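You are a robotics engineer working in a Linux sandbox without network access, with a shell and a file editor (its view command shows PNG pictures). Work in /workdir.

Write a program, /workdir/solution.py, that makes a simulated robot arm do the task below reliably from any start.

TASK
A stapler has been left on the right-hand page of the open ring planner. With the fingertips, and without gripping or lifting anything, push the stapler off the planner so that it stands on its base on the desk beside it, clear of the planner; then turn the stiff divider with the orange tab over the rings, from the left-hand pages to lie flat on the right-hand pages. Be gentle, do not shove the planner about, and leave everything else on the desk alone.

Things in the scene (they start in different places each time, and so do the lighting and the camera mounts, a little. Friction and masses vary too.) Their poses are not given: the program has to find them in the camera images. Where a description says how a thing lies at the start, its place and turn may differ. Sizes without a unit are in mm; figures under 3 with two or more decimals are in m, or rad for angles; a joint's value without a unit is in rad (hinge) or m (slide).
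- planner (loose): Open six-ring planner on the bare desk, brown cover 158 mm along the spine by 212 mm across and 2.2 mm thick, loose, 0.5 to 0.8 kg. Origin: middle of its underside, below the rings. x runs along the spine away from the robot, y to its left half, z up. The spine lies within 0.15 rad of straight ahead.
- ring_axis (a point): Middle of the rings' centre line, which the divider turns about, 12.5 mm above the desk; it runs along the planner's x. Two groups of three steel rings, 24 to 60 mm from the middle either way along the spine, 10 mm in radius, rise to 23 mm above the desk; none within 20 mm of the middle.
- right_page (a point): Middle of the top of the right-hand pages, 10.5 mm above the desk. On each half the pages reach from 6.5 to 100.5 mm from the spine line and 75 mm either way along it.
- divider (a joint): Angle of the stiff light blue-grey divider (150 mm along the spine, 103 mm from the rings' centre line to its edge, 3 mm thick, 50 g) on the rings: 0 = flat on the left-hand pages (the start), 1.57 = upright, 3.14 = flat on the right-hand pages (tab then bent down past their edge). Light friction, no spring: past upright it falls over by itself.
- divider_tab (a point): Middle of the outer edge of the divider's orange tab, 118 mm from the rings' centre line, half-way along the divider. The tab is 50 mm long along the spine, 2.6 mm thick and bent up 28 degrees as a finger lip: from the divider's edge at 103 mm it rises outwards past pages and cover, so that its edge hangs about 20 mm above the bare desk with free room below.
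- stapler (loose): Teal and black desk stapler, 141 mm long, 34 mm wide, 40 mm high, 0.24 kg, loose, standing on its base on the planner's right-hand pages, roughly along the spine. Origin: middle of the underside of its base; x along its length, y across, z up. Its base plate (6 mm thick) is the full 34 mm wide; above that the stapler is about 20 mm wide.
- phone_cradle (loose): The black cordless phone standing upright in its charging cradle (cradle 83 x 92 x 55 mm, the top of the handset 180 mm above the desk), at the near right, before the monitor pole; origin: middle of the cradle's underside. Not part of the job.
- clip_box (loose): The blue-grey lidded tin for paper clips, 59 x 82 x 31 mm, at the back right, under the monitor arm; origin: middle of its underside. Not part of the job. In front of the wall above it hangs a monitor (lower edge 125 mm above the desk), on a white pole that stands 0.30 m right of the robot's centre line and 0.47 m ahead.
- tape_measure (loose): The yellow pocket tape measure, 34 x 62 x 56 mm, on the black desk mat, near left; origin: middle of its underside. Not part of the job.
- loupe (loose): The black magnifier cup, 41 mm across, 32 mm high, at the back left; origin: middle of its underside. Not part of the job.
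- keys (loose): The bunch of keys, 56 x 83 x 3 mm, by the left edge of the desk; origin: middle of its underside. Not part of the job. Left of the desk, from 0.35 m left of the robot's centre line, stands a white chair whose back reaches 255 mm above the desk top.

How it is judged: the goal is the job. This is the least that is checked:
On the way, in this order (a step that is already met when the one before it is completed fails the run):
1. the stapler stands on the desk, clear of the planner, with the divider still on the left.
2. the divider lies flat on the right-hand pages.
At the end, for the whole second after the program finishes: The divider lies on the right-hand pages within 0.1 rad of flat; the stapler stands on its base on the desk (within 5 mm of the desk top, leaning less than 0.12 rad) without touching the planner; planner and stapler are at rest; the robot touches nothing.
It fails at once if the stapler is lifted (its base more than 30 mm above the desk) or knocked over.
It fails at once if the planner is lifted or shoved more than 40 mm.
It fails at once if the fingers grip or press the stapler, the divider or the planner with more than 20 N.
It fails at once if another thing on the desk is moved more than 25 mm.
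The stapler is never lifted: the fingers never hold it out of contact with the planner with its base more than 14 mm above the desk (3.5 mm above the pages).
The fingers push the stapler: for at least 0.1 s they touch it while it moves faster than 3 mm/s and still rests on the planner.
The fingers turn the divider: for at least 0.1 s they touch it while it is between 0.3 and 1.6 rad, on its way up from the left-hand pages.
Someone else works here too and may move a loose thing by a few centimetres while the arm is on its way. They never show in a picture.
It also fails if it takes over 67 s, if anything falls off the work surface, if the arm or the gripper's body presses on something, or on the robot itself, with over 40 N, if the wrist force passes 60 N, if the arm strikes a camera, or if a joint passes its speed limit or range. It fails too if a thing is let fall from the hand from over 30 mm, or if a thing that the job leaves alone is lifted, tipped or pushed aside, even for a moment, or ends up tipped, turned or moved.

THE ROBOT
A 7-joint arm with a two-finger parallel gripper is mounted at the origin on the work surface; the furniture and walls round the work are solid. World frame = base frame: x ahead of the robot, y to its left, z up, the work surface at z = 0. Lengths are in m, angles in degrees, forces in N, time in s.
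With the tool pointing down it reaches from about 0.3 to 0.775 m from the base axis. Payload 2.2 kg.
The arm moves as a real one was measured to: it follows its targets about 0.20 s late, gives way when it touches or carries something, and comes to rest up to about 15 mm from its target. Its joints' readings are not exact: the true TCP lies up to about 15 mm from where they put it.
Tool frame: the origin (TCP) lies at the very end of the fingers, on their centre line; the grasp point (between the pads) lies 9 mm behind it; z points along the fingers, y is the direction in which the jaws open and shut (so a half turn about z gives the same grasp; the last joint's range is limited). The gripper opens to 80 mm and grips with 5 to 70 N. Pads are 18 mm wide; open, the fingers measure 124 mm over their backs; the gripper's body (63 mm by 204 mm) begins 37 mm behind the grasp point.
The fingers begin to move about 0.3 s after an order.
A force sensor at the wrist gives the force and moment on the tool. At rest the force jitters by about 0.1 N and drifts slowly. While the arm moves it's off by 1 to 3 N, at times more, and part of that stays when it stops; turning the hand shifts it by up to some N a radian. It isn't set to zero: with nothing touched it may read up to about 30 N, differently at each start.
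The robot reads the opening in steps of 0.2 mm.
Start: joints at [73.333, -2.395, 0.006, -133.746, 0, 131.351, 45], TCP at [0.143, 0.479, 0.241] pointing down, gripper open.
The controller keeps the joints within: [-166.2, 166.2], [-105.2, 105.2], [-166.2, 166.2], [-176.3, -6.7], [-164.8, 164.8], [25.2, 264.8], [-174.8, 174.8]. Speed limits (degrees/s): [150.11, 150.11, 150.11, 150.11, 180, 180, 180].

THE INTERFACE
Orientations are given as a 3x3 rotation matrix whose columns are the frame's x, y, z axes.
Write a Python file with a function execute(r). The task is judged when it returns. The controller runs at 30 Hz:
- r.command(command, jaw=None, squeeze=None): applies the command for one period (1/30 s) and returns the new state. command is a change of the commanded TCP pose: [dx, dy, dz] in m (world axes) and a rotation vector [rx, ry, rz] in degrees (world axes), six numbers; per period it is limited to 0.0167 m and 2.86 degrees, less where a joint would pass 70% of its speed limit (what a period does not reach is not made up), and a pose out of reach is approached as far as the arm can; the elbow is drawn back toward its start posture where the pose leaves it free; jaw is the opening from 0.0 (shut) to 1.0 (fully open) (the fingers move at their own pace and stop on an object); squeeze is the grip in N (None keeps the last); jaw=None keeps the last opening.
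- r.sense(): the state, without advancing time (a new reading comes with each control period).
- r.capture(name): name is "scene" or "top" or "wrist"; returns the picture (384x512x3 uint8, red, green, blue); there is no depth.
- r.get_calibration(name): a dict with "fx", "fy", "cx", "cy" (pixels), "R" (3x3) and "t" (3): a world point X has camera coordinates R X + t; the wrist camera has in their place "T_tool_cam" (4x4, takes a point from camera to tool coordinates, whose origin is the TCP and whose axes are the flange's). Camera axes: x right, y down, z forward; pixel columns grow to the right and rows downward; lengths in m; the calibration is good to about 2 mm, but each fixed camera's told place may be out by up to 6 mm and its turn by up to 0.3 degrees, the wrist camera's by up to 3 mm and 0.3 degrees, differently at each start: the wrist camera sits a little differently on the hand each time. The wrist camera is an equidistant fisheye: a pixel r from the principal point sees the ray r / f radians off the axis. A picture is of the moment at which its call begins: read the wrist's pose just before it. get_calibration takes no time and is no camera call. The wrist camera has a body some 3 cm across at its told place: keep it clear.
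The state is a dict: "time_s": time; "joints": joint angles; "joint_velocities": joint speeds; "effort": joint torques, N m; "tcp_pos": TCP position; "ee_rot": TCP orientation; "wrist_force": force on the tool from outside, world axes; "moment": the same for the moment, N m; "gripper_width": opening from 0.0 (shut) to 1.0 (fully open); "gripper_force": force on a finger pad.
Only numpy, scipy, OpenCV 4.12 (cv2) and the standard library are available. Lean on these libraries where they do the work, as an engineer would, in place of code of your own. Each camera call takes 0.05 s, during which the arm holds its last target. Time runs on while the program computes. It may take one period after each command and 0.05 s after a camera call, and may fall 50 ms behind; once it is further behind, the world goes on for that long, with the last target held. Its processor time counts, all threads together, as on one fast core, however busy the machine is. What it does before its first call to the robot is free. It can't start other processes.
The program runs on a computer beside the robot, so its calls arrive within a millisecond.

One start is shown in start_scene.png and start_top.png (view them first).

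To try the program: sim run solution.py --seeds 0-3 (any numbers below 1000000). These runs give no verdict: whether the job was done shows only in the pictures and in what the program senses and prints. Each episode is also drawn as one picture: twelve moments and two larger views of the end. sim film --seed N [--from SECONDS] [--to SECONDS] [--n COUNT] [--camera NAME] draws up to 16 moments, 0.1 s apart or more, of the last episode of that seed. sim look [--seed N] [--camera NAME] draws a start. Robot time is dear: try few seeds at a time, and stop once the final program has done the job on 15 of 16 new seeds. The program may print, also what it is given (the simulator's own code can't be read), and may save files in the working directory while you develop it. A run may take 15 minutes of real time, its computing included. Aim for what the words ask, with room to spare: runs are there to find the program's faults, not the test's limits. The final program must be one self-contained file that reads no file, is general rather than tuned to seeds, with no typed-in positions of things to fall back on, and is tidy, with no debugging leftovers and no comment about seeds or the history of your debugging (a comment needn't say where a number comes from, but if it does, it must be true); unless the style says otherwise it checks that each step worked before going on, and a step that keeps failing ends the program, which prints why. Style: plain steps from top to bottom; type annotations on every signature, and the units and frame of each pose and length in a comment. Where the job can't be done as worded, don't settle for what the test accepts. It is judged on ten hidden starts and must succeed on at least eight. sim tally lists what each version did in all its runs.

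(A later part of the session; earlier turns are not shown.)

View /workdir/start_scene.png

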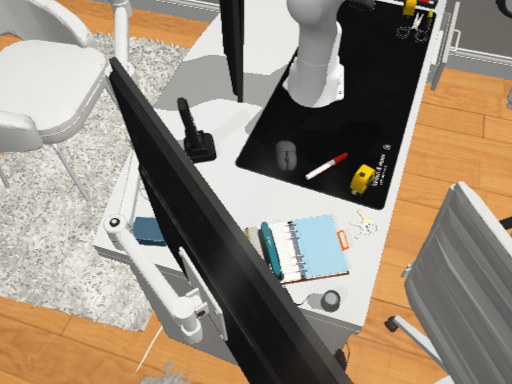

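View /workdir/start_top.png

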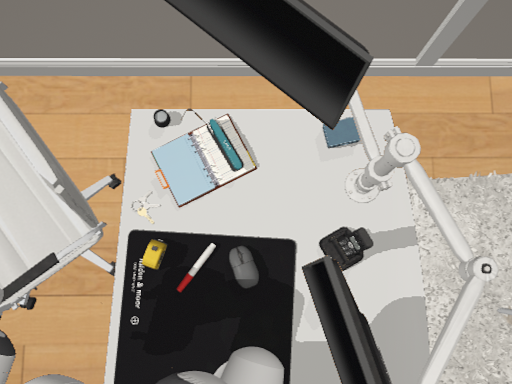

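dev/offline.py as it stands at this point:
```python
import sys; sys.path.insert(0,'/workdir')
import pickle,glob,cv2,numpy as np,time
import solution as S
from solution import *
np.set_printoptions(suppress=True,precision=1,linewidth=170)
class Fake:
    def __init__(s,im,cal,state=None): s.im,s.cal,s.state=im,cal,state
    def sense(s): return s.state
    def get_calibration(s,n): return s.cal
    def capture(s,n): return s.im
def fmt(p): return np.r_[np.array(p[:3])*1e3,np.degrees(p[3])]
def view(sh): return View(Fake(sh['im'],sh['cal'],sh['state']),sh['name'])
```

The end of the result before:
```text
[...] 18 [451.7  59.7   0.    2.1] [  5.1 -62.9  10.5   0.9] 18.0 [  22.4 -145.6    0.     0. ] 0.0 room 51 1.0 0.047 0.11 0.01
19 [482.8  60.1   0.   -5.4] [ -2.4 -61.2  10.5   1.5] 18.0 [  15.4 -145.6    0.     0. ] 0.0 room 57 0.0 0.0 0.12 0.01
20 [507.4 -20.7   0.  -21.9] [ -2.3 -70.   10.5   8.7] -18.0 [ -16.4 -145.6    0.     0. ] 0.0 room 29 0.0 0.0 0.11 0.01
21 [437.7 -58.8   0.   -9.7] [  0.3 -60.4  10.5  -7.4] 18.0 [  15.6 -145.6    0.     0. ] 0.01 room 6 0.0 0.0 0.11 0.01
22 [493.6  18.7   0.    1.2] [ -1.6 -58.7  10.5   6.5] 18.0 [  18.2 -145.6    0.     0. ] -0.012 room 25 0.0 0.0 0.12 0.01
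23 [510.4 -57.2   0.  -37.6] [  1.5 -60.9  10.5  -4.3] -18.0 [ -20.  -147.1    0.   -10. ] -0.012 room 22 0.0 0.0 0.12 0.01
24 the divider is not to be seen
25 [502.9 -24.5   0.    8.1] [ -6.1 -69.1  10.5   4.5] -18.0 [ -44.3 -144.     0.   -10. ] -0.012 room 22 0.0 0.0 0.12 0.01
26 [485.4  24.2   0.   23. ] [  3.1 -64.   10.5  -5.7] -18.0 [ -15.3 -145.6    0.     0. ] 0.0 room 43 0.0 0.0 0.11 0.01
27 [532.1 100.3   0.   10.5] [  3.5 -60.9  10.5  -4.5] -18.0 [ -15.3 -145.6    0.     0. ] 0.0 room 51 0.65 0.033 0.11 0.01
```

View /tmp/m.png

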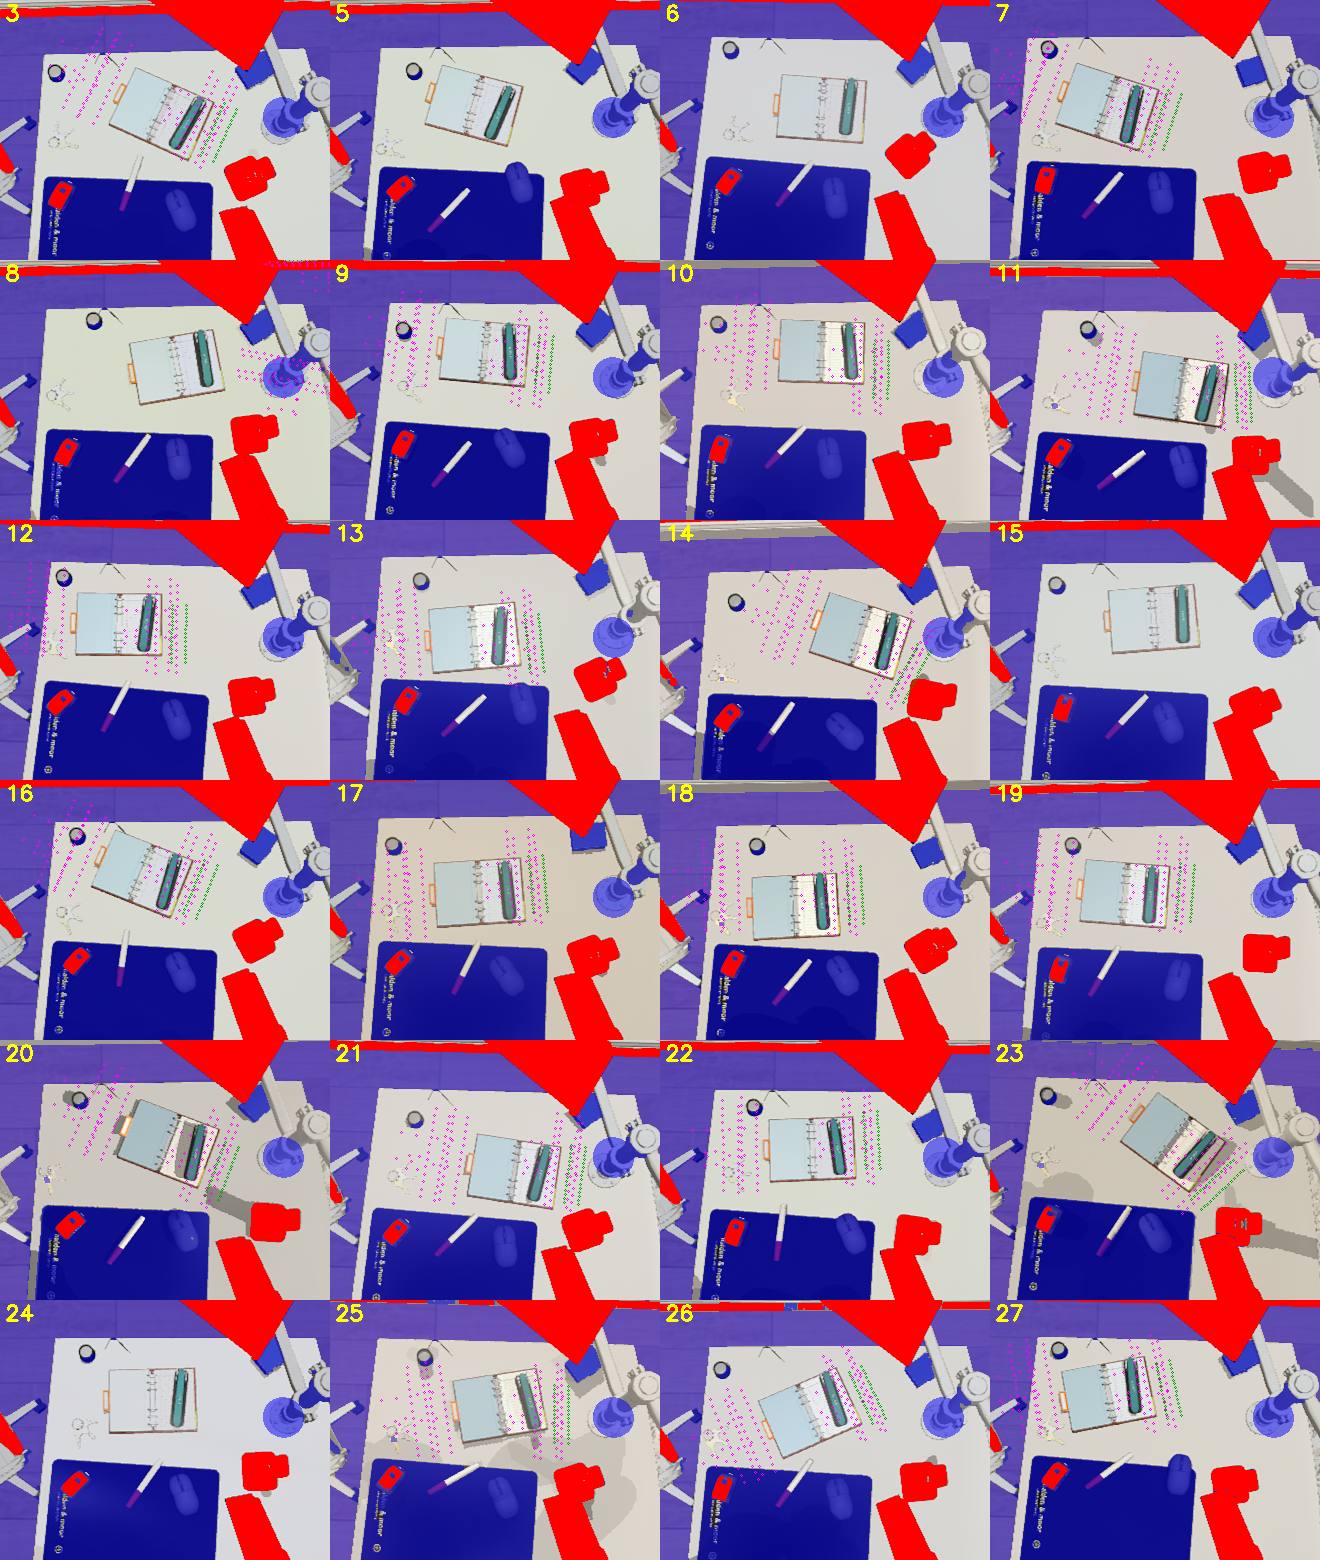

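```bash
cd /workdir; cat > dev/go.sh <<'E'
cd /workdir; cat solution.py dev/wrap_tail.py > dev/logged.py; sim run dev/logged.py --seeds $1
E
bash dev/go.sh 0
```

```text
seed 0: ran (35.08 s, 0.23 s of it while the program computed)
  peaks (forces smoothed over 0.04 s; joint_speed as a share of its limit): {'wrist_N': 5.61, 'joint_speed': 0.43}
  printed:
      4.2 fit_planner [539.7 -49.5   7.4 -17.3] change [-2.   1.7  7.4  0.5]
      4.2 find_stapler [ 525.4 -116.     7.4  -14.4]
      4.2 find_stapler [ 524.  -110.4   17.9  -14.3]
      4.2 locate planner [539.7 -49.5   7.4 -17.3] stapler rel [  3.1 -62.8  10.5   3. ] gap -75.4
      4.2 plan_push [array([  3.1, -62.8,  10.5,   3. ]), array([ -9.4, -94.5,   0. , -18. ]), array([ -24.3, -118.5,    0. ,  -18. ]), array([ -35.9, -145.6,    0. ,    0. ])] grip -0.012 shift [-8.7 17.1  0. ] top [515.3 -93.3  10.5 -14.2] room 31
      5.7 find_stapler [ 523.7 -103.    17.9  -13.8]
      8.8 touch -2.0
     15.9 push_stapler 
     18.1 fit_planner [538.3 -52.2   5.5 -17.3] change [ 0.3  0.3 -2.   0.2]
     18.1 find_stapler [ 460.7 -178.3    5.5  -20.8]
     18.1 locate planner [538.3 -52.2   5.5 -17.3] stapler rel [ -36.5 -143.5    0.    -3.5] gap 7.5
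     18.1 plan_turn (0.0, 0.0)
     19.7 fit_planner [542.6 -43.7   7.1 -17.7] change [ 1.5  9.4  1.6 -0.4]
     22.6 touch -2.1
     32.3 turn_divider 
     33.7 find_stapler [ 460.5 -177.6    5.5  -20.8]
    Done: the divider lies on the right, the stapler stands 7 mm clear.
    key 68727
seed 0 drawn, picture: /workdir/pics/film_6_0.png
1 run
```

```bash
cd /workdir; cat > dev/show.py <<'E'
from offline import *
import sys
L=pickle.load(open(f'data/r_{sys.argv[1]}.pkl','rb'))
ims=[s['im'] for s in L['shots']]
while len(ims)%3: ims.append(ims[0]*0)
cv2.imwrite('/tmp/w.png',np.vstack([np.hstack(ims[i:i+3]) for i in range(0,len(ims),3)])[...,::-1])
if len(sys.argv)>2:
    t0,t1,k=map(float,sys.argv[2:5]);pl=[e[2][0] for e in L['ev'] if e[0]=='locate'][0];R=Rotation.from_euler('z',-pl[3])
    f0=None
    for i,(s,p,Rm,c) in enumerate(L['log']):
        if t0<s['time_s']<t1 and i%int(k)==0:
            f=np.mean([x[0]['wrist_force'] for x in L['log'][i-2:i+1]],0)
            if f0 is None:f0=f
            print('%.2f'%s['time_s'],R.apply(s['tcp_pos']-pl[:3])*1e3,'err',R.apply(s['tcp_pos']-p)*1e3,'rot',Rotation.from_matrix(s['ee_rot']@Rm.T).as_rotvec(degrees=True),'F',R.apply(f-f0),s['joints'].round())
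E
python3 dev/show.py 68727 5.5 32.5 5
```

View /workdir/pics/film_6_0.png

View /tmp/w.png

```text
5.53 [ -7.2 -31.4  93.3] err [ 3.4 -1.6 -4.1] rot [-0.4  0.2 -0. ] F [0. 0. 0.] [  14.   20.  -19. -129.  -15.  144.  -22.]
5.70 [ -6.6 -32.5  93.3] err [ 4.  -2.7 -4. ] rot [-0.5  0.2 -0.1] F [-0.   0.2  0.7] [  14.   20.  -19. -129.  -15.  145.  -22.]
5.92 [ -6.4 -26.8  95.8] err [ 4.2  3.  -1.5] rot [-0.2 -0.2  0.2] F [0.3 0.6 0.8] [  13.   20.  -18. -129.  -15.  145.  -22.]
6.08 [ -7.1 -28.8  95.6] err [3.6 0.9 0.7] rot [-0.1 -0.1  0. ] F [0.1 1.  0.8] [  13.   20.  -18. -129.  -16.  145.  -22.]
6.25 [-11.8 -32.4  90.8] err [-0.9 -3.2  4.5] rot [-0.   0.2 -0.2] F [ 0.1 -0.4  1.1] [  12.   20.  -17. -130.  -16.  145.  -21.]
6.42 [-14.3 -28.7  79.9] err [-3.  -0.2  6.5] rot [ 0.2 -0.2 -0. ] F [-0.4  0.2  1.3] [  12.   21.  -17. -131.  -16.  147.  -21.]
6.58 [-17.1 -26.   59.7] err [-5.3  1.7  1.1] rot [ 0.2 -0.   0.1] F [-0.9 -0.3  0.4] [  12.   23.  -16. -131.  -16.  149.  -20.]
6.75 [-15.6 -28.1  41. ] err [-3.3 -1.2 -2.9] rot [-0.   0.2 -0. ] F [0.4 0.4 0.6] [  11.   26.  -16. -130.  -16.  151.  -19.]
6.92 [-10.8 -28.3  31. ] err [ 1.8 -2.  -0.8] rot [-0.1  0.  -0. ] F [0.4 0.4 1.1] [  11.   28.  -16. -129.  -16.  152.  -19.]
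7.08 [-11.5 -25.1  24.6] err [1.4 0.8 0.4] rot [-0. -0.  0.] F [0.1 0.3 0.7] [  11.   29.  -15. -128.  -16.  153.  -19.]
7.25 [-12.8 -24.3  20.9] err [ 0.2  1.5 -1.9] rot [-0.   0.1  0. ] F [-0.3  0.9  0.4] [  11.   29.  -15. -128.  -16.  153.  -19.]
7.42 [-12.2 -25.7  20.7] err [ 0.7  0.  -2.1] rot [-0.   0.  -0.1] F [0.2 0.6 0.7] [  10.   30.  -15. -128.  -17.  153.  -19.]
7.58 [-12.  -26.7  20.8] err [ 0.9 -0.9 -2.1] rot [-0.1 -0.  -0.1] F [0.5 0.6 0.6] [  10.   30.  -15. -128.  -17.  153.  -19.]
7.75 [-12.1 -26.1  20.7] err [ 0.8 -0.3 -1.8] rot [-0.1  0.   0. ] F [0.2 0.8 0.5] [  10.   30.  -15. -128.  -17.  153.  -19.]
7.92 [-12.3 -25.5  20.6] err [ 0.6  0.3 -1. ] rot [-0.   0.   0.1] F [0.3 0.9 0.6] [  10.   30.  -15. -128.  -17.  153.  -19.]
8.08 [-12.3 -25.5  20.6] err [0.6 0.3 0.4] rot [-0.   0.   0.1] F [0.5 0.8 0.5] [  10.   30.  -15. -128.  -17.  153.  -19.]
8.25 [-12.2 -25.6  20.6] err [0.7 0.2 2.1] rot [-0. -0.  0.] F [0.4 0.7 0.7] [  10.   30.  -15. -128.  -17.  153.  -18.]
8.42 [-12.1 -25.5  20.1] err [0.8 0.3 3.7] rot [ 0.  -0.1 -0. ] F [0.2 0.5 1.1] [  10.   30.  -15. -128.  -17.  153.  -18.]
8.58 [-13.  -25.8  16.2] err [-0.1  0.   2.1] rot [ 0.  -0.1 -0. ] F [0.  0.7 0.6] [  10.   30.  -15. -128.  -17.  154.  -18.]
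8.75 [-14.1 -25.6  11.1] err [-1.2  0.2 -0.5] rot [ 0.1 -0.1  0. ] F [0.4 0.7 2. ] [  10.   31.  -15. -128.  -17.  154.  -18.]
8.92 [-14.  -25.6  10.9] err [ 0. -0.  0.] rot [-0. -0. -0.] F [-1.3  0.7  4.4] [  10.   31.  -15. -128.  -17.  154.  -18.]
9.08 [-14.  -25.6  10.9] err [-0.1  0.  -0.9] rot [ 0. -0. -0.] F [-1.4  0.7  4.5] [  10.   31.  -15. -128.  -17.  154.  -18.]
9.25 [-13.8 -25.5  10.9] err [-0.6  0.2 -4.4] rot [ 0.  -0.1 -0. ] F [-1.9  0.3  3.8] [  10.   31.  -15. -128.  -17.  154.  -18.]
9.42 [-13.2 -25.3  11.5] err [-0.2  0.4 -5.4] rot [ 0.1 -0.2 -0. ] F [-0.8  0.7  1. ] [  10.   31.  -15. -128.  -17.  154.  -18.]
9.58 [-10.4 -24.9  14. ] err [ 2.5  0.9 -2.8] rot [ 0.1 -0.5 -0. ] F [0.2 0.5 0.4] [  10.   31.  -15. -128.  -17.  154.  -18.]
9.75 [-10.6 -25.8  16.6] err [ 2.3 -0.  -0.3] rot [-0.1 -0.3 -0.1] F [ 0.1 -0.1  0.6] [  10.   30.  -15. -128.  -17.  154.  -18.]
9.92 [-11.1 -25.6  17. ] err [1.8 0.2 0.2] rot [-0.1 -0.1 -0.1] F [0.2 0.2 0.8] [  10.   30.  -15. -128.  -17.  153.  -18.]
10.08 [-11.3 -25.4  16.9] err [1.6 0.9 0. ] rot [-0.1 -0.1 -0. ] F [-0.1  0.3  0.7] [  10.   30.  -14. -128.  -17.  153.  -18.]
10.25 [-11.6 -27.1  16.6] err [ 1.3  0.1 -0.3] rot [-0.1 -0.  -0.1] F [-0.1  0.4  0.7] [  10.   30.  -14. -128.  -17.  153.  -18.]
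10.42 [-12.3 -29.4  16. ] err [ 0.4 -0.6 -0.9] rot [-0.1  0.1 -0.2] F [0.  0.3 0.7] [   9.   30.  -14. -128.  -17.  153.  -18.]
10.58 [-12.6 -30.3  16.2] err [ 0.   0.7 -0.6] rot [-0.1  0.1 -0.2] F [0.2 1.4 0.2] [   9.   30.  -14. -128.  -17.  153.  -18.]
10.75 [-12.8 -31.6  16.9] err [-0.3  2.   0. ] rot [-0.1  0.2 -0.2] F [0.3 1.6 0.6] [   9.   30.  -14. -128.  -18.  153.  -18.]
10.92 [-12.8 -36.4  17.2] err [-0.5  0.2  0.3] rot [-0.1  0.3 -0.2] F [0.4 1.4 0. ] [   8.   30.  -14. -129.  -18.  153.  -19.]
11.08 [-12.7 -41.2  17.2] err [-0.1 -1.3  0.4] rot [-0.1  0.3  0.9] F [ 0.4  1.8 -0.3] [   8.   30.  -14. -129.  -18.  153.  -19.]
11.25 [-12.6 -44.1  17.1] err [ 0.8 -0.4  0.3] rot [-0.1 -0.   1.7] F [-0.2  1.7 -0.6] [   8.   30.  -14. -129.  -18.  153.  -17.]
11.42 [-13.2 -46.6  16.8] err [ 0.9  1.  -0. ] rot [ 0.1 -0.7  0.7] F [0.9 1.4 0.2] [   7.   30.  -14. -129.  -16.  153.  -14.]
11.58 [-16.1 -51.4  17.1] err [-1.2  0.5  0.3] rot [ 0.1 -0.4  0.3] F [1.4 1.9 0.4] [   7.   29.  -14. -129.  -15.  152.  -13.]
11.75 [-18.1 -56.5  17.4] err [-2.4 -0.2  0.6] rot [ 0.1 -0.   0.2] F [1.4 1.2 0.7] [   7.   29.  -14. -129.  -14.  151.  -11.]
11.92 [-18.6 -61.3  17.9] err [-2.  -0.3  1.1] rot [ 0.1 -0.   0. ] F [1.2 1.2 0.1] [   6.   29.  -14. -128.  -13.  150.   -9.]
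12.08 [-18.3 -65.8  18.7] err [-0.9 -0.1  1.8] rot [ 0.1 -0.1  0.5] F [ 0.9  1.5 -0.1] [   6.   29.  -14. -128.  -12.  149.   -7.]
12.25 [-18.6 -70.2  18.5] err [ 1.4 -0.2  1.7] rot [-0.  -0.  -0.5] F [0.6 1.8 0.6] [   5.   29.  -14. -128.  -12.  149.   -6.]
12.42 [-19.3 -73.4  18.1] err [3.3 0.8 1.2] rot [-0.   0.1 -0.9] F [0.9 2.6 1.8] [   5.   29.  -14. -128.  -12.  149.   -6.]
12.58 [-20.2 -74.5  17.6] err [5.1 4.  0.8] rot [-0.   0.1 -1. ] F [3.1 3.6 4. ] [   5.   29.  -14. -128.  -12.  149.   -6.]
12.75 [-24.1 -79.4  16.9] err [3.8 3.4 0.1] rot [-0.  -0.1 -0.7] F [2.9 3.3 4.3] [   4.   29.  -14. -129.  -13.  150.   -6.]
12.92 [-31.5 -88.9  15.9] err [-1.  -1.9 -1. ] rot [-0.   0.2 -0.4] F [2.2 2.3 3.4] [   3.   28.  -15. -131.  -14.  151.   -7.]
13.08 [-35.  -93.8  16.2] err [-2.  -2.8 -0.6] rot [ 0.   0.3 -0.2] F [2.3 1.8 2.9] [   3.   28.  -15. -132.  -15.  151.   -7.]
13.25 [-36.6 -94.9  15.6] err [-1.2  0.1 -1.2] rot [-0.1  0.2 -0.6] F [1.5 1.6 2.6] [   3.   28.  -15. -132.  -16.  152.   -8.]
13.42 [-39.1 -97.8  15.1] err [-1.4  1.  -1.8] rot [-0.   0.2 -0.2] F [0.7 2.  1.8] [   2.   27.  -15. -133.  -17.  154.  -10.]
13.58 [ -41.1 -102.8   15.7] err [-1.2 -0.4 -1.1] rot [0.1 0.1 0.1] F [0.  2.3 0.9] [   2.   27.  -15. -134.  -19.  155.  -12.]
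13.75 [ -42.7 -106.6   16.3] err [-0.8 -0.8 -0.5] rot [ 0.   0.  -0.1] F [0.4 2.1 0.8] [   1.   26.  -15. -135.  -20.  156.  -13.]
13.92 [ -44.1 -108.7   16.4] err [-0.3  0.2 -0.4] rot [-0.   0.1 -0. ] F [-0.   1.6  0.7] [   1.   26.  -15. -136.  -21.  157.  -14.]
14.08 [ -45.3 -110.9   16.6] err [ 0.1  0.8 -0.3] rot [ 0.  -0.   0.1] F [0.  2.5 1.3] [   1.   26.  -15. -136.  -22.  157.  -15.]
14.25 [ -46.7 -114.    17.1] err [0.2 0.1 0.3] rot [ 0.  -0.1  0.1] F [0.5 2.2 1. ] [   1.   26.  -16. -137.  -22.  158.  -16.]
14.42 [ -47.9 -116.5   17.4] err [ 0.2 -0.3  0.5] rot [ 0.  -0.1  0.1] F [0.9 2.  1. ] [   1.   26.  -16. -137.  -23.  159.  -17.]
14.58 [ -49.  -117.8   17.1] err [0.1 0.1 0.2] rot [ 0.  -0.   0.1] F [0.8 2.2 1. ] [   1.   25.  -16. -138.  -24.  159.  -18.]
14.75 [ -49.7 -118.6   16.9] err [0.2 0.4 0.1] rot [ 0.  -0.   0.1] F [0.8 2.2 1. ] [   1.   25.  -16. -138.  -24.  160.  -18.]
14.92 [ -50.1 -119.5   17.1] err [0.1 0.2 0.3] rot [ 0.  -0.   0.1] F [0.9 2.1 1. ] [   1.   25.  -16. -138.  -24.  160.  -19.]
15.08 [ -50.3 -119.9   17.2] err [0.  0.  0.3] rot [ 0.  -0.   0.1] F [0.8 2.4 1.3] [   1.   25.  -16. -138.  -24.  160.  -19.]
15.25 [ -50.3 -119.9   17.2] err [0.  0.  0.3] rot [ 0.  -0.   0.1] F [0.9 2.5 1.3] [   1.   25.  -16. -138.  -24.  160.  -19.]
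15.42 [ -50.3 -119.9   17.2] err [0.  0.  0.3] rot [ 0.  -0.   0.1] F [0.8 2.4 1.3] [   1.   25.  -16. -138.  -24.  160.  -19.]
15.58 [ -50.3 -119.9   17.2] err [ 0.  -0.2  0.3] rot [ 0.  -0.   0.1] F [0.9 2.4 1.3] [   1.   25.  -16. -138.  -24.  160.  -19.]
15.75 [ -50.4 -119.3   17.2] err [-0.1 -4.6 -0.7] rot [ 0.  -0.   0.2] F [1.  1.3 0.5] [   1.   25.  -16. -138.  -24.  160.  -19.]
15.92 [ -50.6 -113.6   17.1] err [-0.2 -6.  -2.2] rot [ 0.  -0.   0.8] F [ 0.3  0.8 -0.3] [   1.   25.  -16. -138.  -24.  160.  -19.]
16.08 [ -50.9 -103.7   19. ] err [-0.5  1.1 -1.2] rot [-0.1 -0.1  0.8] F [0.2 0.4 0.2] [   3.   25.  -16. -138.  -24.  159.  -18.]
16.25 [ -50.3 -101.    28.5] err [ 0.1  0.8 -3.2] rot [-0.3  0.1  0.4] F [0.1 0.4 0.1] [   3.   23.  -16. -138.  -24.  158.  -17.]
16.42 [-46.7 -99.9  47.9] err [ 3.6 -3.3 -2.9] rot [-0.5 -0.1 -0.5] F [-0.  -1.   0.2] [   3.   21.  -16. -138.  -24.  155.  -17.]
16.58 [-47.1 -91.8  69.4] err [3.2 0.6 2.8] rot [-0.3 -0.4 -0.6] F [-0.   0.8  1.1] [   3.   17.  -15. -139.  -23.  152.  -17.]
16.75 [-52.8 -86.4  78.9] err [-2.6  4.3  7.1] rot [ 0.1 -0.2 -0.2] F [-0.7  1.1  1. ] [   3.   15.  -14. -140.  -23.  151.  -18.]
16.92 [-53.9 -83.3  84. ] err [-4.7 -0.7 -5.2] rot [-0.1  0.3 -0.2] F [ 0.5  0.2 -0. ] [   2.   14.  -13. -140.  -21.  150.  -20.]
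17.08 [-47.9 -72.2 108. ] err [ -0.5  -3.7 -12. ] rot [-0.3  0.5 -0.3] F [ 0.2 -0.8 -0.1] [   1.   11.  -11. -139.  -16.  147.  -24.]
17.25 [-39.6 -49.9 158.6] err [5.6 1.3 1.1] rot [-0.3 -0.  -0.2] F [0.5 0.5 0.4] [   1.    5.   -9. -137.  -11.  141.  -27.]
17.42 [-43.3 -31.8 205.8] err [-0.3  2.2 10.8] rot [-0.1 -0.5  0.1] F [0.2 0.7 0.9] [   1.   -1.   -8. -136.   -6.  135.  -30.]
17.58 [-48.6 -22.5 229.2] err [-7.5 -2.7  3.4] rot [ 0.  -0.3  0.1] F [-0.7  1.3  0.4] [   1.   -4.   -7. -136.   -3.  132.  -32.]
17.75 [-44.2 -13.6 241.8] err [-4.1 -1.8 -1.4] rot [ 0.  -0.1  0. ] F [-1.   0.8  0.8] [   1.   -4.   -7. -134.   -1.  130.  -33.]
17.92 [-39.9  -8.  250.6] err [0.1 3.  5.6] rot [ 0.2 -0.2  0.2] F [0.5 1.5 1.2] [   1.   -4.   -6. -133.   -0.  129.  -33.]
18.08 [-39.6  -9.9 248.3] err [0.4 1.1 3.3] rot [ 0.2  0.1 -0. ] F [0.  0.9 1.3] [   1.   -3.   -6. -133.   -0.  129.  -33.]
18.30 [-40.  -12.9 242.2] err [ 0.  -1.9 -2.8] rot [ 0.2  0.8 -0.1] F [ 0.2 -0.1  0.4] [   0.   -3.   -6. -133.   -0.  129.  -33.]
18.47 [-40.4  -7.9 241.9] err [-1.3  0.7  0.6] rot [0.6 0.5 0.4] F [-0.  -0.   1.2] [   0.   -3.   -5. -133.   -0.  129.  -33.]
18.63 [-38.5   0.7 231.5] err [-4.3 -3.2  9.9] rot [ 1.1 -0.3  0.6] F [-0.9  0.5  2.3] [   0.   -1.   -4. -133.   -3.  131.  -30.]
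18.80 [-34.1  17.  197.9] err [-7.7 -6.8  7.3] rot [ 0.3 -0.1  0.1] F [-0.7 -0.2  2.4] [   2.    4.   -2. -131.  -10.  133.  -21.]
18.97 [-21.9  47.9 155. ] err [-4.3  1.4 -0.1] rot [0.6 0.1 0.2] F [-0.2  1.4 -0.2] [   5.   13.   -2. -126.  -16.  133.  -13.]
19.13 [ -8.   74.8 115.4] err [ 1.2  6.8 -6.1] rot [ 1.  -0.3  0.4] F [-0.5  0.5  0.1] [   9.   21.   -2. -120.  -21.  132.   -6.]
19.30 [-1.3 84.6 88.9] err [ 1.7  0.6 -7.6] rot [ 0.2  0.3 -0. ] F [-1.3  0.5 -0.5] [  12.   27.   -3. -115.  -24.  129.   -2.]
19.47 [ 3.8 91.9 81.3] err [ 4.3  1.7 -5.4] rot [-0.4  0.1 -0.1] F [ 0.   0.6 -0.8] [  14.   30.   -4. -113.  -25.  128.   -0.]
19.63 [ 6.  94.4 84.2] err [ 6.5  4.1 -2.5] rot [-0.7 -0.2 -0. ] F [0.2 1.3 0.6] [  14.   30.   -5. -112.  -25.  128.   -0.]
19.85 [ 6.8 89.3 85.7] err [ 7.3 -1.  -1. ] rot [-0.9 -0.2 -0.4] F [0.2 0.1 0.4] [  14.   29.   -5. -112.  -25.  128.   -0.]
20.02 [ 2.5 88.1 84.9] err [ 3.  -2.  -0.1] rot [-0.9  0.1 -0.3] F [0.1 0.1 0.6] [  14.   29.   -5. -113.  -25.  128.   -0.]
20.18 [-1.6 89.2 80.6] err [-1.5  0.   5. ] rot [-0.6  0.2  0.1] F [0.2 0.4 0.9] [  15.   29.   -5. -114.  -25.  128.   -0.]
20.35 [-3.  88.2 69.9] err [-3.4  0.3  8.3] rot [-0.  -0.1  0.4] F [-0.2  0.4  1.3] [  15.   30.   -6. -114.  -25.  130.   -0.]
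20.52 [-3.6 83.2 48.1] err [-4.5 -3.3  1.7] rot [0.2 0.3 0.4] F [-0.6  0.1  0.8] [  15.   32.   -6. -114.  -25.  133.   -0.]
20.68 [-1.7 81.6 29.1] err [-3.1 -3.7 -4.8] rot [0.2 0.5 0.1] F [ 0.5 -0.  -0.8] [  15.   35.   -7. -113.  -24.  134.    0.]
20.85 [ 3.2 85.3 25. ] err [ 1.6  0.6 -2.6] rot [0.1 0.  0.1] F [-0.1 -0.   0.1] [  15.   36.   -7. -112.  -24.  134.    1.]
21.02 [ 4.7 87.7 26.6] err [ 3.2  3.  -0.7] rot [-0.  -0.3  0.1] F [-0.1  0.5  0.6] [  15.   36.   -7. -112.  -24.  134.    1.]
21.18 [ 5.1 86.4 26.8] err [ 3.5  1.7 -0.5] rot [-0.1 -0.3 -0.1] F [0.  0.7 0.5] [  16.   36.   -8. -112.  -24.  134.    1.]
21.35 [ 4.  84.4 25.9] err [ 2.4 -0.3 -1.4] rot [-0.2 -0.1 -0.3] F [-0.2  0.7  0.6] [  16.   36.   -8. -112.  -24.  134.    1.]
21.52 [ 2. 85. 25.] err [ 0.5  0.4 -1.7] rot [-0.2  0.  -0.3] F [-0.1  0.5  0.4] [  16.   36.   -8. -112.  -24.  134.    1.]
21.68 [ 1.5 86.  25. ] err [-0.1  1.3 -0.6] rot [-0.2  0.  -0.2] F [0.1 0.9 0.1] [  16.   36.   -8. -112.  -24.  134.    1.]
21.85 [ 1.9 84.7 24.6] err [0.3 0.  0.6] rot [-0.2 -0.1 -0.3] F [0.6 1.  0.6] [  16.   36.   -8. -112.  -24.  135.    1.]
22.02 [ 1.2 83.7 23.4] err [-0.4 -1.   1.3] rot [-0.1 -0.1 -0.3] F [0.  0.5 0.6] [  16.   36.   -8. -113.  -23.  135.    1.]
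22.18 [ 0.  84.5 22.5] err [-1.5 -0.2  2.6] rot [ 0.1 -0.  -0.1] F [0.1 0.5 0.3] [  16.   36.   -8. -113.  -23.  135.    1.]
22.35 [-0.3 84.9 20.5] err [-1.9  0.2  2.9] rot [ 0.1 -0.1 -0. ] F [-0.   1.   0.7] [  17.   36.   -9. -113.  -23.  135.    0.]
22.52 [-0.9 83.6 15.4] err [-2.4 -1.1  0.3] rot [ 0.1  0.  -0. ] F [-0.3  1.1  2.7] [  17.   37.   -9. -113.  -23.  136.    0.]
22.68 [-0.6 83.9 15.5] err [0.1 0.2 0.3] rot [-0. -0.  0.] F [-1.8 -0.2  4.6] [  17.   37.   -9. -113.  -23.  136.    0.]
22.85 [-0.6 84.  15.7] err [-0.2 -0.5 -2.3] rot [0. 0. 0.] F [-1.3 -0.   3. ] [  17.   37.   -9. -113.  -23.  136.    0.]
23.02 [ 1.8 86.4 18. ] err [ 1.2 -0.7 -9.9] rot [ 0.2 -0.3  0.1] F [-0.9  0.1 -0.1] [  17.   37.   -9. -112.  -23.  136.   -0.]
23.18 [ 5.4 94.9 30.5] err [ 3.8 -0.4 -6.6] rot [ 0.2 -0.5  0.1] F [-0.4  0.2 -0.1] [  18.   36.   -9. -111.  -22.  134.   -0.]
23.35 [  3.5 110.8  44.5] err [ 1.7 -1.8  7.6] rot [-0.  -0.3  0.2] F [ 0.3 -0.   1.2] [  20.   35.   -9. -110.  -21.  132.   -0.]
23.52 [ -2.5 130.5  44.6] err [-4.4  1.   8. ] rot [0.4 0.1 0.9] F [-0.6  1.2  1.1] [  21.   36.   -9. -109.  -20.  130.   -0.]
23.68 [ -1.9 142.5  36.3] err [-3.9 -0.6 -0.1] rot [0.2 0.3 0.6] F [-1.1  0.3  0.4] [  22.   38.   -9. -107.  -19.  130.    1.]
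23.85 [  4.2 149.2  31.6] err [ 2.1 -1.6 -4.6] rot [-0.   0.2  0.1] F [0.8 1.  0.2] [  22.   40.   -9. -104.  -19.  129.    1.]
24.02 [  6.2 153.4  34. ] err [ 4.2  1.9 -2.2] rot [-0.1  0.   0. ] F [0.4 0.5 0.4] [  22.   40.   -9. -104.  -19.  128.    1.]
24.18 [  5.1 155.2  34.2] err [ 3.1  3.8 -1.8] rot [-0.1  0.   0.1] F [0.1 0.7 0.4] [  22.   40.   -9. -104.  -19.  128.    1.]
24.35 [  4.  152.8  32.9] err [ 1.9  2.5 -0.8] rot [-0.2  0.2 -0. ] F [0.4 0.6 0.9] [  22.   40.   -9. -104.  -19.  128.    1.]
24.52 [  1.6 147.8  29.9] err [-0.5 -0.6  0.5] rot [-0.5  0.6 -0.2] F [-0.4 -0.1  0.5] [  22.   40.   -9. -104.  -19.  128.    1.]
24.68 [  0.9 146.   26.2] err [-1.1  0.1  2.2] rot [-0.1  0.2 -0.1] F [-0.3  0.8  0.8] [  22.   40.   -9. -105.  -19.  130.    1.]
24.85 [ -0.2 143.5  22.4] err [-2.2  0.2  4.1] rot [ 0.1  0.  -0. ] F [-0.4  0.5  0.5] [  22.   40.   -9. -106.  -19.  131.    1.]
25.02 [ -0.  140.2  16.3] err [-2.  -0.7  3.2] rot [ 0.   0.  -0.1] F [0.1 0.2 0.6] [  22.   40.  -10. -106.  -19.  131.    1.]
25.18 [ -0.1 137.5   8.1] err [-2.1 -1.6 -1.1] rot [ 0.1  0.1 -0.1] F [ 0.  -0.   0.1] [  22.   41.  -10. -106.  -19.  132.    1.]
25.35 [ -0.3 136.7   5. ] err [-2.2 -1.5 -2.3] rot [ 0.   0.1 -0. ] F [-0.2  0.1  0.3] [  22.   42.  -10. -106.  -19.  133.    1.]
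25.52 [  2.1 138.2   6.8] err [ 0.1  0.  -0.5] rot [ 0.1 -0.2  0. ] F [0.1 0.4 0.5] [  22.   42.  -10. -106.  -19.  133.    1.]
25.68 [  3.1 138.7   7.5] err [1.2 0.5 0.3] rot [ 0.1 -0.3  0. ] F [0.2 0.4 0.6] [  22.   42.  -10. -106.  -19.  133.    1.]
25.85 [  3.2 138.7   7.5] err [1.2 0.7 0.3] rot [ 0.1 -0.3 -0. ] F [0.  0.4 0.8] [  22.   42.  -10. -106.  -19.  133.    1.]
26.02 [  3.4 137.8   7.3] err [1.5 1.4 0.2] rot [ 0.1 -0.3 -0.1] F [0.  0.5 1.1] [  22.   42.  -10. -106.  -19.  133.    1.]
26.18 [  3.7 135.1   6.5] err [ 1.7  1.5 -0.3] rot [-0.1 -0.2 -0.2] F [0.3 0.2 0.6] [  22.   42.  -10. -106.  -19.  133.    1.]
26.35 [  2.6 131.5   5.2] err [ 0.7  0.9 -1.3] rot [-0.3  0.  -0.4] F [0.2 1.4 0.4] [  22.   42.  -10. -106.  -19.  133.    1.]
26.52 [  2.7 131.5   5.1] err [ 0.8  3.4 -1.2] rot [-0.3 -0.  -0.4] F [0.1 2.3 0.9] [  22.   42.  -10. -106.  -19.  133.    1.]
26.68 [  2.6 131.2   4.5] err [ 0.7  4.  -1.7] rot [-0.1 -0.1 -0.1] F [-0.1  3.9  1.4] [  22.   42.  -10. -106.  -19.  133.    1.]
26.85 [  2.5 130.8   5. ] err [ 0.6  3.7 -1.2] rot [ 0.1 -0.2  0.1] F [0.5 4.9 0.4] [  22.   41.  -11. -107.  -19.  134.    1.]
27.02 [  2.2 128.6   5.8] err [ 0.3  1.4 -0.4] rot [ 0.1 -0.1  0. ] F [0.3 4.8 0.5] [  22.   41.  -11. -107.  -19.  134.    1.]
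27.18 [  2.1 127.2   6.6] err [ 0.2  0.1 -0.6] rot [ 0.1 -0.1 -0. ] F [0.6 5.1 0.3] [  22.   41.  -11. -107.  -19.  134.    0.]
27.35 [  2.1 127.1   8.2] err [ 0.2  0.1 -1.3] rot [ 0.1 -0.2  0. ] F [ 0.3  4.7 -0. ] [  22.   41.  -11. -107.  -19.  134.    0.]
27.52 [  2.2 126.9  11.1] err [ 0.3 -0.  -1.8] rot [ 0.2 -0.3  0.1] F [-0.5  4.4  0.8] [  22.   40.  -11. -107.  -19.  134.    0.]
27.68 [  2.1 126.   16.5] err [ 0.3 -0.6 -1. ] rot [ 0.1 -0.1  0. ] F [-0.8  3.8  0.3] [  22.   40.  -11. -108.  -19.  133.    0.]
27.85 [  2.1 124.6  23.3] err [ 0.3 -1.2  0.3] rot [-0.   0.1 -0.1] F [-1.1  3.1  0.9] [  22.   39.  -11. -108.  -19.  132.   -0.]
28.02 [  2.1 123.2  29.2] err [ 0.2 -1.6 -0.2] rot [ 0.   0.1 -0.1] F [-0.6  2.1  0.7] [  22.   38.  -11. -108.  -19.  132.   -0.]
28.18 [  2.1 121.3  35.5] err [ 0.2 -1.8 -1.1] rot [-0.   0.1 -0.1] F [-0.4  1.6 -0.1] [  22.   37.  -11. -109.  -19.  131.   -1.]
28.35 [  2.4 118.6  43.3] err [ 0.6 -2.  -1. ] rot [-0.   0.1 -0.2] F [-0.4  0.8  0.1] [  22.   36.  -11. -109.  -19.  131.   -1.]
28.52 [  2.6 115.7  51.9] err [ 0.8 -0.4  0.2] rot [ 0.   0.  -0.1] F [-0.2  0.   0. ] [  22.   35.  -12. -110.  -19.  130.   -1.]
28.68 [  1.9 111.7  59.6] err [0.1 1.  0.5] rot [ 0.1  0.  -0.1] F [0.7 1.3 0.4] [  22.   34.  -12. -111.  -19.  130.   -2.]
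28.85 [  1.4 106.   66.7] err [-0.3  1.6  0.3] rot [ 0.2  0.  -0.1] F [-0.1  1.   0.6] [  22.   32.  -12. -112.  -19.  130.   -2.]
29.02 [ 1.5 97.3 73.5] err [-0.2  0.3  0.1] rot [ 0.   0.1 -0.1] F [0.3 1.7 1. ] [  22.   31.  -13. -113.  -19.  130.   -3.]
29.18 [ 1.7 87.9 79.7] err [ 0.1 -1.  -0. ] rot [-0.   0.1 -0.1] F [0.6 0.9 0.7] [  21.   30.  -13. -114.  -19.  130.   -4.]
29.35 [ 1.6 80.3 86. ] err [0.  0.2 0.7] rot [-0.   0.1 -0.1] F [-0.2  1.1  1.5] [  21.   29.  -13. -115.  -20.  130.   -4.]
29.52 [ 1.5 72.1 92.1] err [-0.   1.3  1.8] rot [-0.1  0.   0. ] F [-0.2  2.4  1.8] [  20.   28.  -13. -116.  -20.  130.   -5.]
29.68 [ 1.3 62.2 97.8] err [-0.1  0.5  2.1] rot [-0.1  0.1 -0. ] F [-0.3  2.6  1.8] [  20.   26.  -14. -117.  -21.  130.   -5.]
29.85 [ -0.1  49.1 100. ] err [-1.5 -3.2 -0.1] rot [-0.3  0.6 -0.2] F [-0.3  1.7  0.6] [  19.   25.  -14. -118.  -21.  130.   -6.]
30.02 [  0.2  39.9 101.3] err [-1.1 -2.8 -2.1] rot [-0.2  0.5 -0.2] F [ 0.1  0.8 -0.1] [  18.   25.  -14. -119.  -22.  131.   -6.]
30.18 [  1.2  34.  105.6] err [-0.   1.  -0.1] rot [-0.1  0.1  0. ] F [-0.   0.5  0.9] [  18.   24.  -14. -119.  -22.  131.   -7.]
30.35 [  0.9  24.2 108.8] err [-0.2  0.6  1.7] rot [-0.  0.  0.] F [0.5 1.1 0.3] [  17.   23.  -14. -120.  -23.  131.   -7.]
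30.52 [  0.7  12.5 108. ] err [-0.4 -2.1  0.6] rot [ 0.   0.  -0.1] F [0.1 0.3 0.7] [  16.   23.  -15. -121.  -23.  132.   -8.]
30.68 [  0.5   4.9 106. ] err [-0.5 -1.1 -1. ] rot [ 0.   0.1 -0. ] F [-0.2  0.1  0.5] [  15.   22.  -15. -122.  -24.  133.   -8.]
30.85 [  0.6  -0.1 105.7] err [-0.3  1.5 -0.4] rot [-0.   0.   0.1] F [0.  1.  0.7] [  15.   22.  -15. -122.  -24.  133.   -8.]
31.02 [  1.   -8.  105.4] err [0.1 0.5 0.8] rot [-0. -0.  0.] F [-0.1  0.6  1. ] [  14.   22.  -15. -123.  -24.  134.   -9.]
31.18 [  0.9 -16.4 103.5] err [ 0.1 -2.   0.5] rot [ 0.  -0.  -0.1] F [0.2 0.2 0.5] [  13.   22.  -15. -123.  -25.  135.   -9.]
31.35 [  0.2 -20.2 101.6] err [-0.6 -0.9  0.1] rot [ 0.  0. -0.] F [0.3 0.6 0.2] [  13.   22.  -15. -124.  -25.  135.   -9.]
31.52 [  0.  -21.9 100.7] err [-0.8  1.3  0.8] rot [-0.  -0.   0.1] F [-0.1  0.6  0.8] [  13.   22.  -15. -124.  -25.  135.   -9.]
31.68 [  0.4 -25.8  99.9] err [-0.4  0.1  1.1] rot [ 0.  -0.1 -0. ] F [0.  0.7 0.7] [  12.   22.  -15. -124.  -26.  136.   -9.]
31.85 [  0.5 -29.6  99.1] err [-0.2 -2.1  0.9] rot [ 0.  -0.  -0.1] F [0.3 0.7 0.6] [  12.   22.  -15. -124.  -26.  136.   -9.]
32.02 [  0.4 -29.4  98.8] err [-0.4 -1.4  0.9] rot [ 0. -0.  0.] F [0.1 0.5 0.7] [  12.   22.  -15. -124.  -26.  136.   -9.]
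32.18 [  0.  -27.8  98.6] err [-0.8  0.2  0.7] rot [ 0.1 -0.   0.2] F [0.2 0.5 0.8] [  12.   22.  -15. -124.  -26.  136.   -9.]
32.35 [ -0.  -27.6  98.6] err [-0.8  0.4  0.6] rot [ 0.1 -0.   0.2] F [0.1 0.5 0.5] [  12.   22.  -15. -124.  -26.  136.   -9.]
```

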